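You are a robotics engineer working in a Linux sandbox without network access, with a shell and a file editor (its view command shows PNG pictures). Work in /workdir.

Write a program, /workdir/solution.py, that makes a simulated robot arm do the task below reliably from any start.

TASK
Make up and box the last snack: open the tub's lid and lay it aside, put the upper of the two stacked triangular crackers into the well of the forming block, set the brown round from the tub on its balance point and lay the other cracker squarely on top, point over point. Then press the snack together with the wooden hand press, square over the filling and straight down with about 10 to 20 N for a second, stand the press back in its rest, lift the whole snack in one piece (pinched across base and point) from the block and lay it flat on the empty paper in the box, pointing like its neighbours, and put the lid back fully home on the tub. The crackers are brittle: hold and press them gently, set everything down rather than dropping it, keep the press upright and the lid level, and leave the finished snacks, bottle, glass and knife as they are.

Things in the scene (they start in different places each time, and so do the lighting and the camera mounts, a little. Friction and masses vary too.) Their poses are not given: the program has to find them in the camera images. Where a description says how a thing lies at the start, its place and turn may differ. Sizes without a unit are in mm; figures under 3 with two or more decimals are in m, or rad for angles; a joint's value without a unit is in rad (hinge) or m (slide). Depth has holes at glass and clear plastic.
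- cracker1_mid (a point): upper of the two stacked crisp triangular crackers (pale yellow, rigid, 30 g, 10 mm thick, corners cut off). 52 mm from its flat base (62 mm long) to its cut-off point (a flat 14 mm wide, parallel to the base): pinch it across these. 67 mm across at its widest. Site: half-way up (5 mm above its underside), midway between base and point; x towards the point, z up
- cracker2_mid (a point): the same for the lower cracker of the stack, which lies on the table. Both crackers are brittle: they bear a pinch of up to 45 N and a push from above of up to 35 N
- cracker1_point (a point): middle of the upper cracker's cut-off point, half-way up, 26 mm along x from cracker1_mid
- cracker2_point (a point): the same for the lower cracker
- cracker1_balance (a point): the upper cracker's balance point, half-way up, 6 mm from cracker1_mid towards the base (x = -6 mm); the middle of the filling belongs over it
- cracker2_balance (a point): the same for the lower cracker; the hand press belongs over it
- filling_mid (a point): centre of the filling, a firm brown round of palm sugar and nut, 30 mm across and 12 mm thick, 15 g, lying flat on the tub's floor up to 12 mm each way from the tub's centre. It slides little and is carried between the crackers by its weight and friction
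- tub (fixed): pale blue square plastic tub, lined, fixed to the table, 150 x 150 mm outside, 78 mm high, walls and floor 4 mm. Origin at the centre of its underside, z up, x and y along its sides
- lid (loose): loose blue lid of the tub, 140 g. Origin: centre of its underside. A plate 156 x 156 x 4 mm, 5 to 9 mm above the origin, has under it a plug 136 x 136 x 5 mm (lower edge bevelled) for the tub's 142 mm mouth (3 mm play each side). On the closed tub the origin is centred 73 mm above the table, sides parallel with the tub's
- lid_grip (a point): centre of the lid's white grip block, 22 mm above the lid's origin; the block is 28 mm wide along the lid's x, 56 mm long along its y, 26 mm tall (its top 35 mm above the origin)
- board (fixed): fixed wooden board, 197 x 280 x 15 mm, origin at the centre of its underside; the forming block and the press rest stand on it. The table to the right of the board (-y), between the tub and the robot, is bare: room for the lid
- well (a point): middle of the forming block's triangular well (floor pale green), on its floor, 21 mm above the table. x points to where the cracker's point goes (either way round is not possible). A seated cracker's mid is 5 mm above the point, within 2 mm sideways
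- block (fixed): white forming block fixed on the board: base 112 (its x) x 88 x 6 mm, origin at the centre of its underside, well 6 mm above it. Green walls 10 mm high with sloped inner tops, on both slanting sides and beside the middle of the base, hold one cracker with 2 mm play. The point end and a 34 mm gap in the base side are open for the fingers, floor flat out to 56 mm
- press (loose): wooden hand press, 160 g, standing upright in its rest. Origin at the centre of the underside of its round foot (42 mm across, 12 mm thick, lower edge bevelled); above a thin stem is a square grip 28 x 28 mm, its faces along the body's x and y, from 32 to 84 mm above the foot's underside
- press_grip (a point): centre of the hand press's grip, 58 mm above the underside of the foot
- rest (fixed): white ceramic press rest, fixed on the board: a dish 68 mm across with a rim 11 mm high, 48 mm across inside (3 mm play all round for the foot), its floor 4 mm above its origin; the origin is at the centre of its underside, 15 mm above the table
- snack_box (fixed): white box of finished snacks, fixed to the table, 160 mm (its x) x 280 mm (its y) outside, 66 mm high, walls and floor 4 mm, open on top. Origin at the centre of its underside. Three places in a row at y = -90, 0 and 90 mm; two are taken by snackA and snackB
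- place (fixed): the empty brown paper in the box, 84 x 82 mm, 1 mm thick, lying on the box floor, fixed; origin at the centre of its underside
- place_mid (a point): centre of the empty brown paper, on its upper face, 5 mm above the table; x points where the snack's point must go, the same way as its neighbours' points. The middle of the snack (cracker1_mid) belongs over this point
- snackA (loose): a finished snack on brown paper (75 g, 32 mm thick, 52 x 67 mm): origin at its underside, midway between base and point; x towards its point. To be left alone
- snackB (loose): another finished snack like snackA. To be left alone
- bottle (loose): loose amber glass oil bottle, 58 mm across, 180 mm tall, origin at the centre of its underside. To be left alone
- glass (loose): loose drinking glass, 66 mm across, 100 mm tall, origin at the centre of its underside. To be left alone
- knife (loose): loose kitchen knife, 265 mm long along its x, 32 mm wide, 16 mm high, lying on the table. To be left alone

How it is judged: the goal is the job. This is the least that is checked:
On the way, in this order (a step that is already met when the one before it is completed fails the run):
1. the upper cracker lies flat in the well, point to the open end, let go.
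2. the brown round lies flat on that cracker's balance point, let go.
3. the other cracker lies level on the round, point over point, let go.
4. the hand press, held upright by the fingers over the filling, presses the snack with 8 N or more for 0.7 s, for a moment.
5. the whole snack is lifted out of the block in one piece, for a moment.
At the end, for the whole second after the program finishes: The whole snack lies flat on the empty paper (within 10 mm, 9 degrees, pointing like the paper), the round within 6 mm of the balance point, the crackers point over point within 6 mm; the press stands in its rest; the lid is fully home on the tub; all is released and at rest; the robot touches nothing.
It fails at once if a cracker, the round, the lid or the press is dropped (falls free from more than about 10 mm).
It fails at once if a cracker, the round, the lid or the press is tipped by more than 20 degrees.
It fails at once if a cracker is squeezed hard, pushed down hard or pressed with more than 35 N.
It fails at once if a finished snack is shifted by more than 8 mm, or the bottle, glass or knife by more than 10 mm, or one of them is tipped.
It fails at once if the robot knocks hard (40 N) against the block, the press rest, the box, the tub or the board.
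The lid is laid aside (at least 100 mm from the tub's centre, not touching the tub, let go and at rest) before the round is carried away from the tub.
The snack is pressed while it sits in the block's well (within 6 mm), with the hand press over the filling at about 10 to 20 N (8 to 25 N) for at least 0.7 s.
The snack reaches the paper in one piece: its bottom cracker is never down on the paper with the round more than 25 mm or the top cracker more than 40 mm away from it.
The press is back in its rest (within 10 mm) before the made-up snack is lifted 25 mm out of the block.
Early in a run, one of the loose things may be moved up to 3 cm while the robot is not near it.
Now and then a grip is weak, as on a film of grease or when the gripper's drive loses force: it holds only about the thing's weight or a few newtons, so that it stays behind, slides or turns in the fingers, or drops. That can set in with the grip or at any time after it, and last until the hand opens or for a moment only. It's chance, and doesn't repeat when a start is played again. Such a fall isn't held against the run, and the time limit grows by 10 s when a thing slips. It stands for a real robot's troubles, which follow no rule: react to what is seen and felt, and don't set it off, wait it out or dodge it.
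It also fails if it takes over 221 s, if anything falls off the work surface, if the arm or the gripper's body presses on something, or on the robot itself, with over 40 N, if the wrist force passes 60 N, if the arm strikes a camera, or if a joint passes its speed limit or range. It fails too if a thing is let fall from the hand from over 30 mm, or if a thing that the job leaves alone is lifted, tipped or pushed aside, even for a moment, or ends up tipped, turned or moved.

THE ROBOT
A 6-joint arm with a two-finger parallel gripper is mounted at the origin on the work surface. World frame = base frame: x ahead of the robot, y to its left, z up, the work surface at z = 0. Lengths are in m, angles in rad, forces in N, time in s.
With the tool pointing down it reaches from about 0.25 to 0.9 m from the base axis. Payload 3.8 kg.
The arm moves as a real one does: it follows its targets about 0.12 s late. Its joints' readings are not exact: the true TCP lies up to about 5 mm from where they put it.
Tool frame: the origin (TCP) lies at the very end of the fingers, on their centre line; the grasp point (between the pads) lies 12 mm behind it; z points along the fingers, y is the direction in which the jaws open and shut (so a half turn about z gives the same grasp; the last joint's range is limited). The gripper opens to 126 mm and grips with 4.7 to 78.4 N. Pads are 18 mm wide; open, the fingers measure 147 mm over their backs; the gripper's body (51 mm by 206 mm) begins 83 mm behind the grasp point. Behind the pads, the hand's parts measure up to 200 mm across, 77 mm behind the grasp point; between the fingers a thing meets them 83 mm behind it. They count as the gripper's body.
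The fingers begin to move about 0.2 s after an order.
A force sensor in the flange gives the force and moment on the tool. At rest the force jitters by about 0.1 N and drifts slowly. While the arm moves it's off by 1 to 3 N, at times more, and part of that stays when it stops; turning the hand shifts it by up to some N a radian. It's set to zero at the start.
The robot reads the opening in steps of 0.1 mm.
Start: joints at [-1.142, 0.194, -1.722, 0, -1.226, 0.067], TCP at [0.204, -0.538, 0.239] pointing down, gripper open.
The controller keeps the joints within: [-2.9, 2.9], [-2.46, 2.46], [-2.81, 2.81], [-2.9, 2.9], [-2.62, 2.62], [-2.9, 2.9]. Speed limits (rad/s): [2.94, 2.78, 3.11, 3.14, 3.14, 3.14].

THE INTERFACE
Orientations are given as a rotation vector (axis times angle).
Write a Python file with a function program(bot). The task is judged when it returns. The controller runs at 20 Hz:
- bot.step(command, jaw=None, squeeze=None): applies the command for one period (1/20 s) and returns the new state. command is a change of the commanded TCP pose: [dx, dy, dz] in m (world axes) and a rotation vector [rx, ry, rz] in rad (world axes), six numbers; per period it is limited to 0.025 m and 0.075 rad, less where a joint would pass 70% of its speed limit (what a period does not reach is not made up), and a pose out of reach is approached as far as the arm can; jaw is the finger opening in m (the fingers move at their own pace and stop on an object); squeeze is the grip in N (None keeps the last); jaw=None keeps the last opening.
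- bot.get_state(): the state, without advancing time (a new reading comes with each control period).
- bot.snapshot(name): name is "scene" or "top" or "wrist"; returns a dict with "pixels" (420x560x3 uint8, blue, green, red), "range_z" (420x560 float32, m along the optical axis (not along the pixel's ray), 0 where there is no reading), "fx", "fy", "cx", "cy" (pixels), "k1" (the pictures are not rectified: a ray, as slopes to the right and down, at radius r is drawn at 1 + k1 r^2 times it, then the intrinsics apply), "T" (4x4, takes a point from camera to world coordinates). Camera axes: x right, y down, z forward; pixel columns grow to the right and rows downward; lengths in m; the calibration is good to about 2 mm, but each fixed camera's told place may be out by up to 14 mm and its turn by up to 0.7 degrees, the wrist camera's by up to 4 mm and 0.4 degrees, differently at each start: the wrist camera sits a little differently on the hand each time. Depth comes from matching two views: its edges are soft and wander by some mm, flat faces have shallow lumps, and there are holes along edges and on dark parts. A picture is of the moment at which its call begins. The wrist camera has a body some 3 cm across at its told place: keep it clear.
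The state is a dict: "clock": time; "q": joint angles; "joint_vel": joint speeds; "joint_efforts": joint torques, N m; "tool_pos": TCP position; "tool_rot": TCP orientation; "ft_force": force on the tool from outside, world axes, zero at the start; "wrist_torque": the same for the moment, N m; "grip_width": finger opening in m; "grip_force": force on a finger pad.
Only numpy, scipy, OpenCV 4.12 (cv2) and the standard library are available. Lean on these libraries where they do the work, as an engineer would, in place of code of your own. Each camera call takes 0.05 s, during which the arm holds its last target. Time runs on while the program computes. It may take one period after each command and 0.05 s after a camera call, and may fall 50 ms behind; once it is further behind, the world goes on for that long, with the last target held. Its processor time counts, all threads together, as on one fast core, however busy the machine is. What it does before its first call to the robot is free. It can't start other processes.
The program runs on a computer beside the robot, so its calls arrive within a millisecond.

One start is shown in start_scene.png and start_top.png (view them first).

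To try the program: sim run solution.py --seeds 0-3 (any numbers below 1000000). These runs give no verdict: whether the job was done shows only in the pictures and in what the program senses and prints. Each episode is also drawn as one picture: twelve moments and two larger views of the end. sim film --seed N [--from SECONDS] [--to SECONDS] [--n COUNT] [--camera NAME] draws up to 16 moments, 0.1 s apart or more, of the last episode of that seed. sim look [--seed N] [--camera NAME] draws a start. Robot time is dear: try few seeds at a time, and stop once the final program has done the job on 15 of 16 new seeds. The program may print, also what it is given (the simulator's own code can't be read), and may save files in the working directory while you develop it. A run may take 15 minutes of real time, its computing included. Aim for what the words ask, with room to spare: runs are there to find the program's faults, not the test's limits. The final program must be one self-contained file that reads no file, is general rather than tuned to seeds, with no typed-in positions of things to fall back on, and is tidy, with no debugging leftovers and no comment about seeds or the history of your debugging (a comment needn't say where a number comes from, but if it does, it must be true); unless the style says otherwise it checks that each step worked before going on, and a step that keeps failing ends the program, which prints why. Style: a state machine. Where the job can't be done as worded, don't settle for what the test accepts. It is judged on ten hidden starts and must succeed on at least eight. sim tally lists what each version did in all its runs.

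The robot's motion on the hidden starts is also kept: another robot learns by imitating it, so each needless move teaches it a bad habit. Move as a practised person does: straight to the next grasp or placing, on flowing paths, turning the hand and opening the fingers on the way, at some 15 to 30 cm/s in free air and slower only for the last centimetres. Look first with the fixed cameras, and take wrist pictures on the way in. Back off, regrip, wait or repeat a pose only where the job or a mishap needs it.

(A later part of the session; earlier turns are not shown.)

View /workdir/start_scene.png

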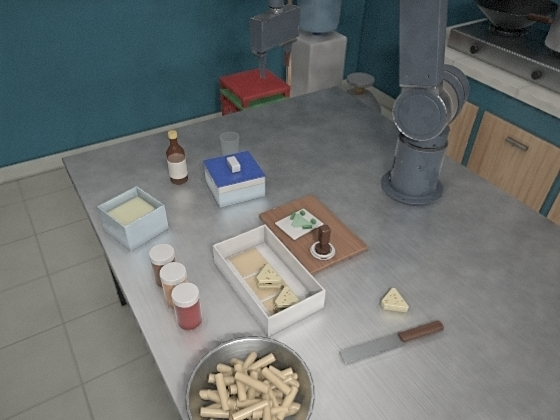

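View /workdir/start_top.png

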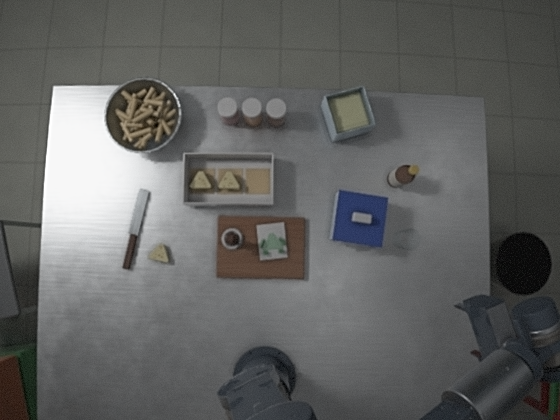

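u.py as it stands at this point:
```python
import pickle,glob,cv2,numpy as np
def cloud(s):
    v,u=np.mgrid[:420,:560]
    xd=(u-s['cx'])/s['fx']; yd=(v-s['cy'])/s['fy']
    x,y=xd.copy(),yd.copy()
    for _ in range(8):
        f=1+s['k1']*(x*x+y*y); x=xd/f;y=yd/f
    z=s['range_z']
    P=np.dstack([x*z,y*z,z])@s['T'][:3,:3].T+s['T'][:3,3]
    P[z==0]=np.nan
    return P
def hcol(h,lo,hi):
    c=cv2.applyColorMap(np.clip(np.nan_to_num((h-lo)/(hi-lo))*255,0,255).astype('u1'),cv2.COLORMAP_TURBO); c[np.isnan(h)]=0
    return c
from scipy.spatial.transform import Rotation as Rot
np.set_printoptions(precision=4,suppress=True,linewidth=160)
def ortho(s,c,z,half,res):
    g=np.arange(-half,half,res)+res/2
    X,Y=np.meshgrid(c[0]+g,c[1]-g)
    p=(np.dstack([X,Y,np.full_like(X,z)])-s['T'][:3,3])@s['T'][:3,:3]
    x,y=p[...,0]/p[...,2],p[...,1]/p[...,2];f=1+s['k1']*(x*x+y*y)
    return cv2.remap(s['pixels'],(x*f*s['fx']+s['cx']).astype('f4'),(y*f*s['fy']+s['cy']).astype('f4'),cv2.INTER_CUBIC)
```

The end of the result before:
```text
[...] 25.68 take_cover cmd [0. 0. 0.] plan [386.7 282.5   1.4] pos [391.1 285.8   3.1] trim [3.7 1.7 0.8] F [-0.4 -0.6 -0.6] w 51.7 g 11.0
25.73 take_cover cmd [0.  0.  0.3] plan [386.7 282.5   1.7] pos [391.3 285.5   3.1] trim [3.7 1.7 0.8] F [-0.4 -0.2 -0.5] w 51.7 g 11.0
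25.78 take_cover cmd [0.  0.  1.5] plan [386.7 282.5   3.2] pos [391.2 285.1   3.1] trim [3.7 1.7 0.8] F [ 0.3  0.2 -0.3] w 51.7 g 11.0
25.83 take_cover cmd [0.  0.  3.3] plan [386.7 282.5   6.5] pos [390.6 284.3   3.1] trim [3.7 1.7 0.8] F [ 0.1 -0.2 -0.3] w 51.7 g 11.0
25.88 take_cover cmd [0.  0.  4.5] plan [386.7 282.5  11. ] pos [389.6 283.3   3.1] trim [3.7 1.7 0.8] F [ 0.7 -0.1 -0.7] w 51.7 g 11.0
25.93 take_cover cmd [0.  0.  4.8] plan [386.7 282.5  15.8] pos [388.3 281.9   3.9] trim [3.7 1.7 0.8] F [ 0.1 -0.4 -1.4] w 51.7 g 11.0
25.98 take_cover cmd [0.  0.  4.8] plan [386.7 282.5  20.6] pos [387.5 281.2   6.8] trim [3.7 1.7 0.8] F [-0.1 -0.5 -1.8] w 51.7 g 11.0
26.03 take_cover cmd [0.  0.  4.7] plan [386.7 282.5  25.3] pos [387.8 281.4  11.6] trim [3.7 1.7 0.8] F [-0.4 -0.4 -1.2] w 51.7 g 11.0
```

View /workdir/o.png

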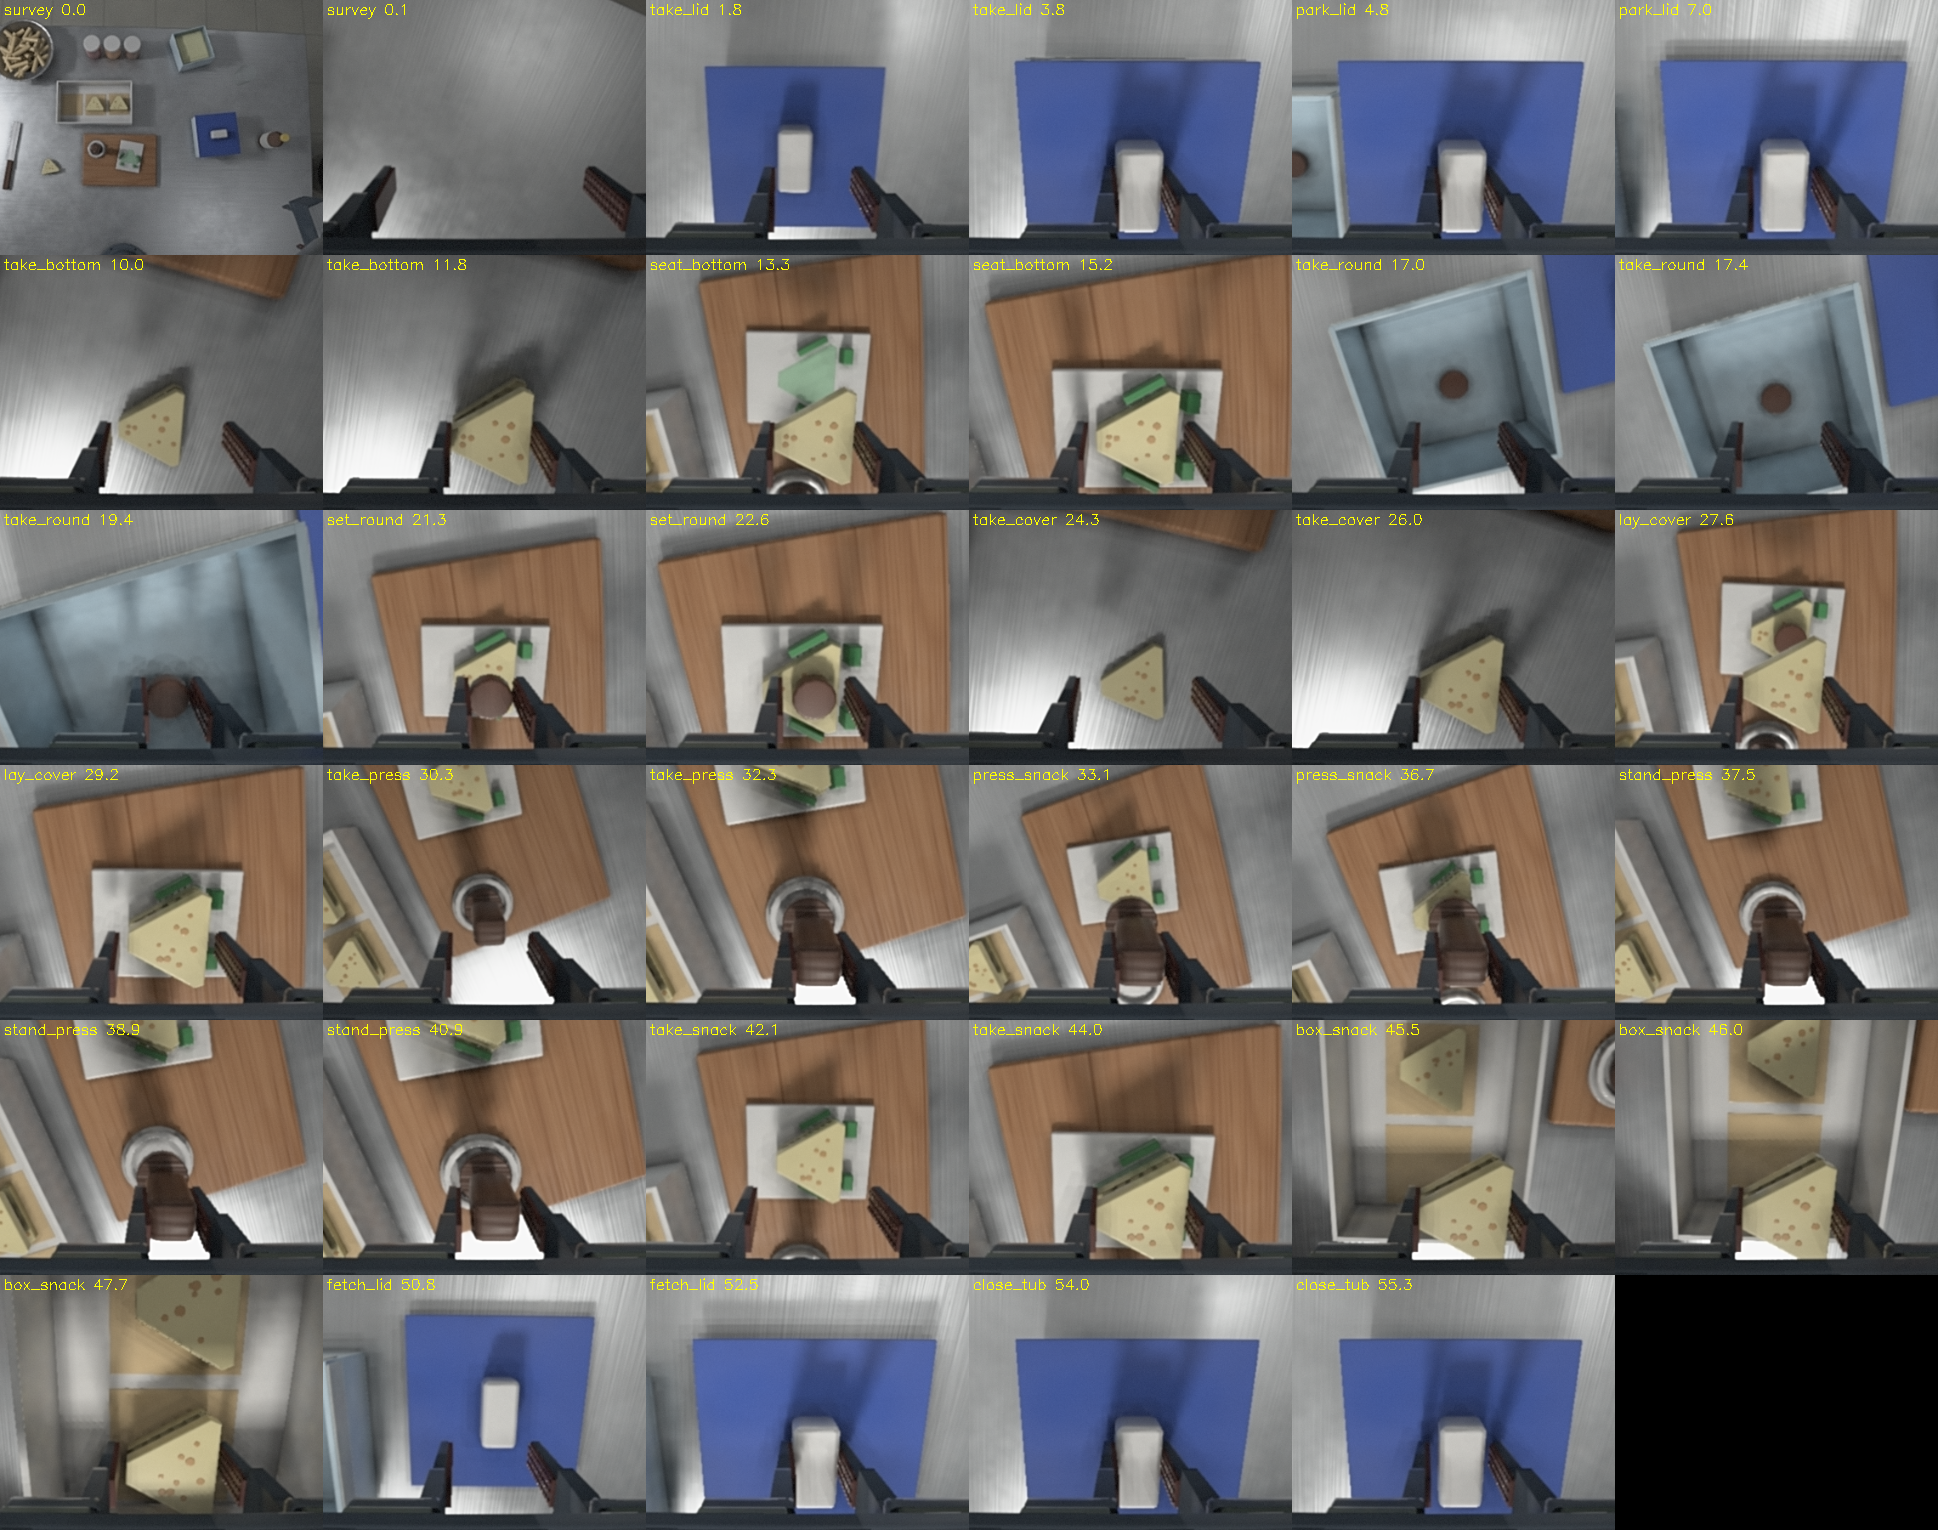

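```bash
cd /workdir; cat > idn.py <<'E'
from u import *
from scipy.optimize import least_squares
log,shots=pickle.load(open('runs/r222838448.pkl','rb'))
t=np.array([l[3]['clock'] for l in log]);q=np.array([l[3]['q'] for l in log]);p=np.array([l[3]['tool_pos'] for l in log]);C=np.array([l[1] for l in log])
def fk(q,a):
    r=a[0]+a[1]*np.sin(-q[:,1]*a[9]+a[6])+a[2]*np.sin(-q[:,1]*a[9]-q[:,2]*a[10]+a[7])
    z=a[3]+a[1]*np.cos(-q[:,1]*a[9]+a[6])+a[2]*np.cos(-q[:,1]*a[9]-q[:,2]*a[10]+a[7])
    ph=-q[:,1]*a[9]-q[:,2]*a[10]-q[:,4]*a[11]
    r=r+a[5]*np.sin(ph);z=z+a[5]*np.cos(ph)
    return np.c_[r*np.cos(q[:,0])-a[4]*np.sin(q[:,0]),r*np.sin(q[:,0])+a[4]*np.cos(q[:,0]),z]
print(q[::150])
sg=[-1,1,1]
R=least_squares(lambda a:(fk(q,np.r_[a,sg])-p).ravel(),[0,.4,.4,.3,-.04,.3,0,0,0]);a=np.r_[R.x,sg];print(a,R.fun.std())
cmd=np.array([.204,-.538,.239])+np.cumsum(C[:,:3],0)
print('mean err',(p-cmd).mean(0))
def ik(P):
    Q=q.copy()
    def f(Q):
        Q[:,4]=-np.pi+Q[:,1]-Q[:,2]; return fk(Q,a)
    for _ in range(6):
        e=P-f(Q);J=np.stack([(f(Q+1e-6*np.eye(6)[i])-f(Q))/1e-6 for i in range(3)],2);Q[:,:3]+=np.linalg.solve(J,e[...,None])[...,0]
    f(Q);return Q
Qc=ik(cmd)
pickle.dump((t,q,Qc,np.array([l[3]['joint_efforts'] for l in log])),open('id.pkl','wb'))
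im=np.full((1200,1800,3),255,'u1');t0,t1=19,33
for k,j in enumerate((0,1,2,4)):
    y0=150+300*k; cv2.line(im,(0,y0),(1800,y0),(0,0,0))
    e=np.interp(t-.1,t,Qc[:,j])-q[:,j]; v=np.gradient(Qc[:,j],t)
    for s,c in ((e*1e4,(0,0,255)),(np.tanh(v*5)*120,(255,0,0))):
        cv2.polylines(im,[np.c_[(t-t0)/(t1-t0)*1800,y0-s].astype('i4')],False,c)
cv2.imwrite('o.png',im)
E
python3 idn.py
```

View /workdir/o.png

```text
[[-1.1418  0.1942 -1.7223  0.0001 -1.2257  0.0672]
 [-0.6682  0.1394 -2.1521  0.0001 -0.851   0.7838]
 [ 0.0401  0.1621 -2.2281  0.0001 -0.7605  1.7715]
 [ 0.1488  0.0186 -2.2098  0.     -0.9141  1.8265]
 [ 0.3035  0.1438 -2.1287  0.0001 -0.8732  2.2046]
 [ 0.3113  0.1391 -2.113   0.0001 -0.8931  2.2133]
 [ 0.3742  0.576  -1.6648 -0.0017 -0.9054  1.917 ]
 [-0.5322  0.3949 -1.7218 -0.     -1.0224  0.9248]]
[ 0.      0.4598  0.5157  0.3098 -0.0386  0.3481 -0.0001 -0.      0.     -1.      1.      1.    ] 6.452256171751468e-05
mean err [-0.0006  0.0001  0.0008]
```

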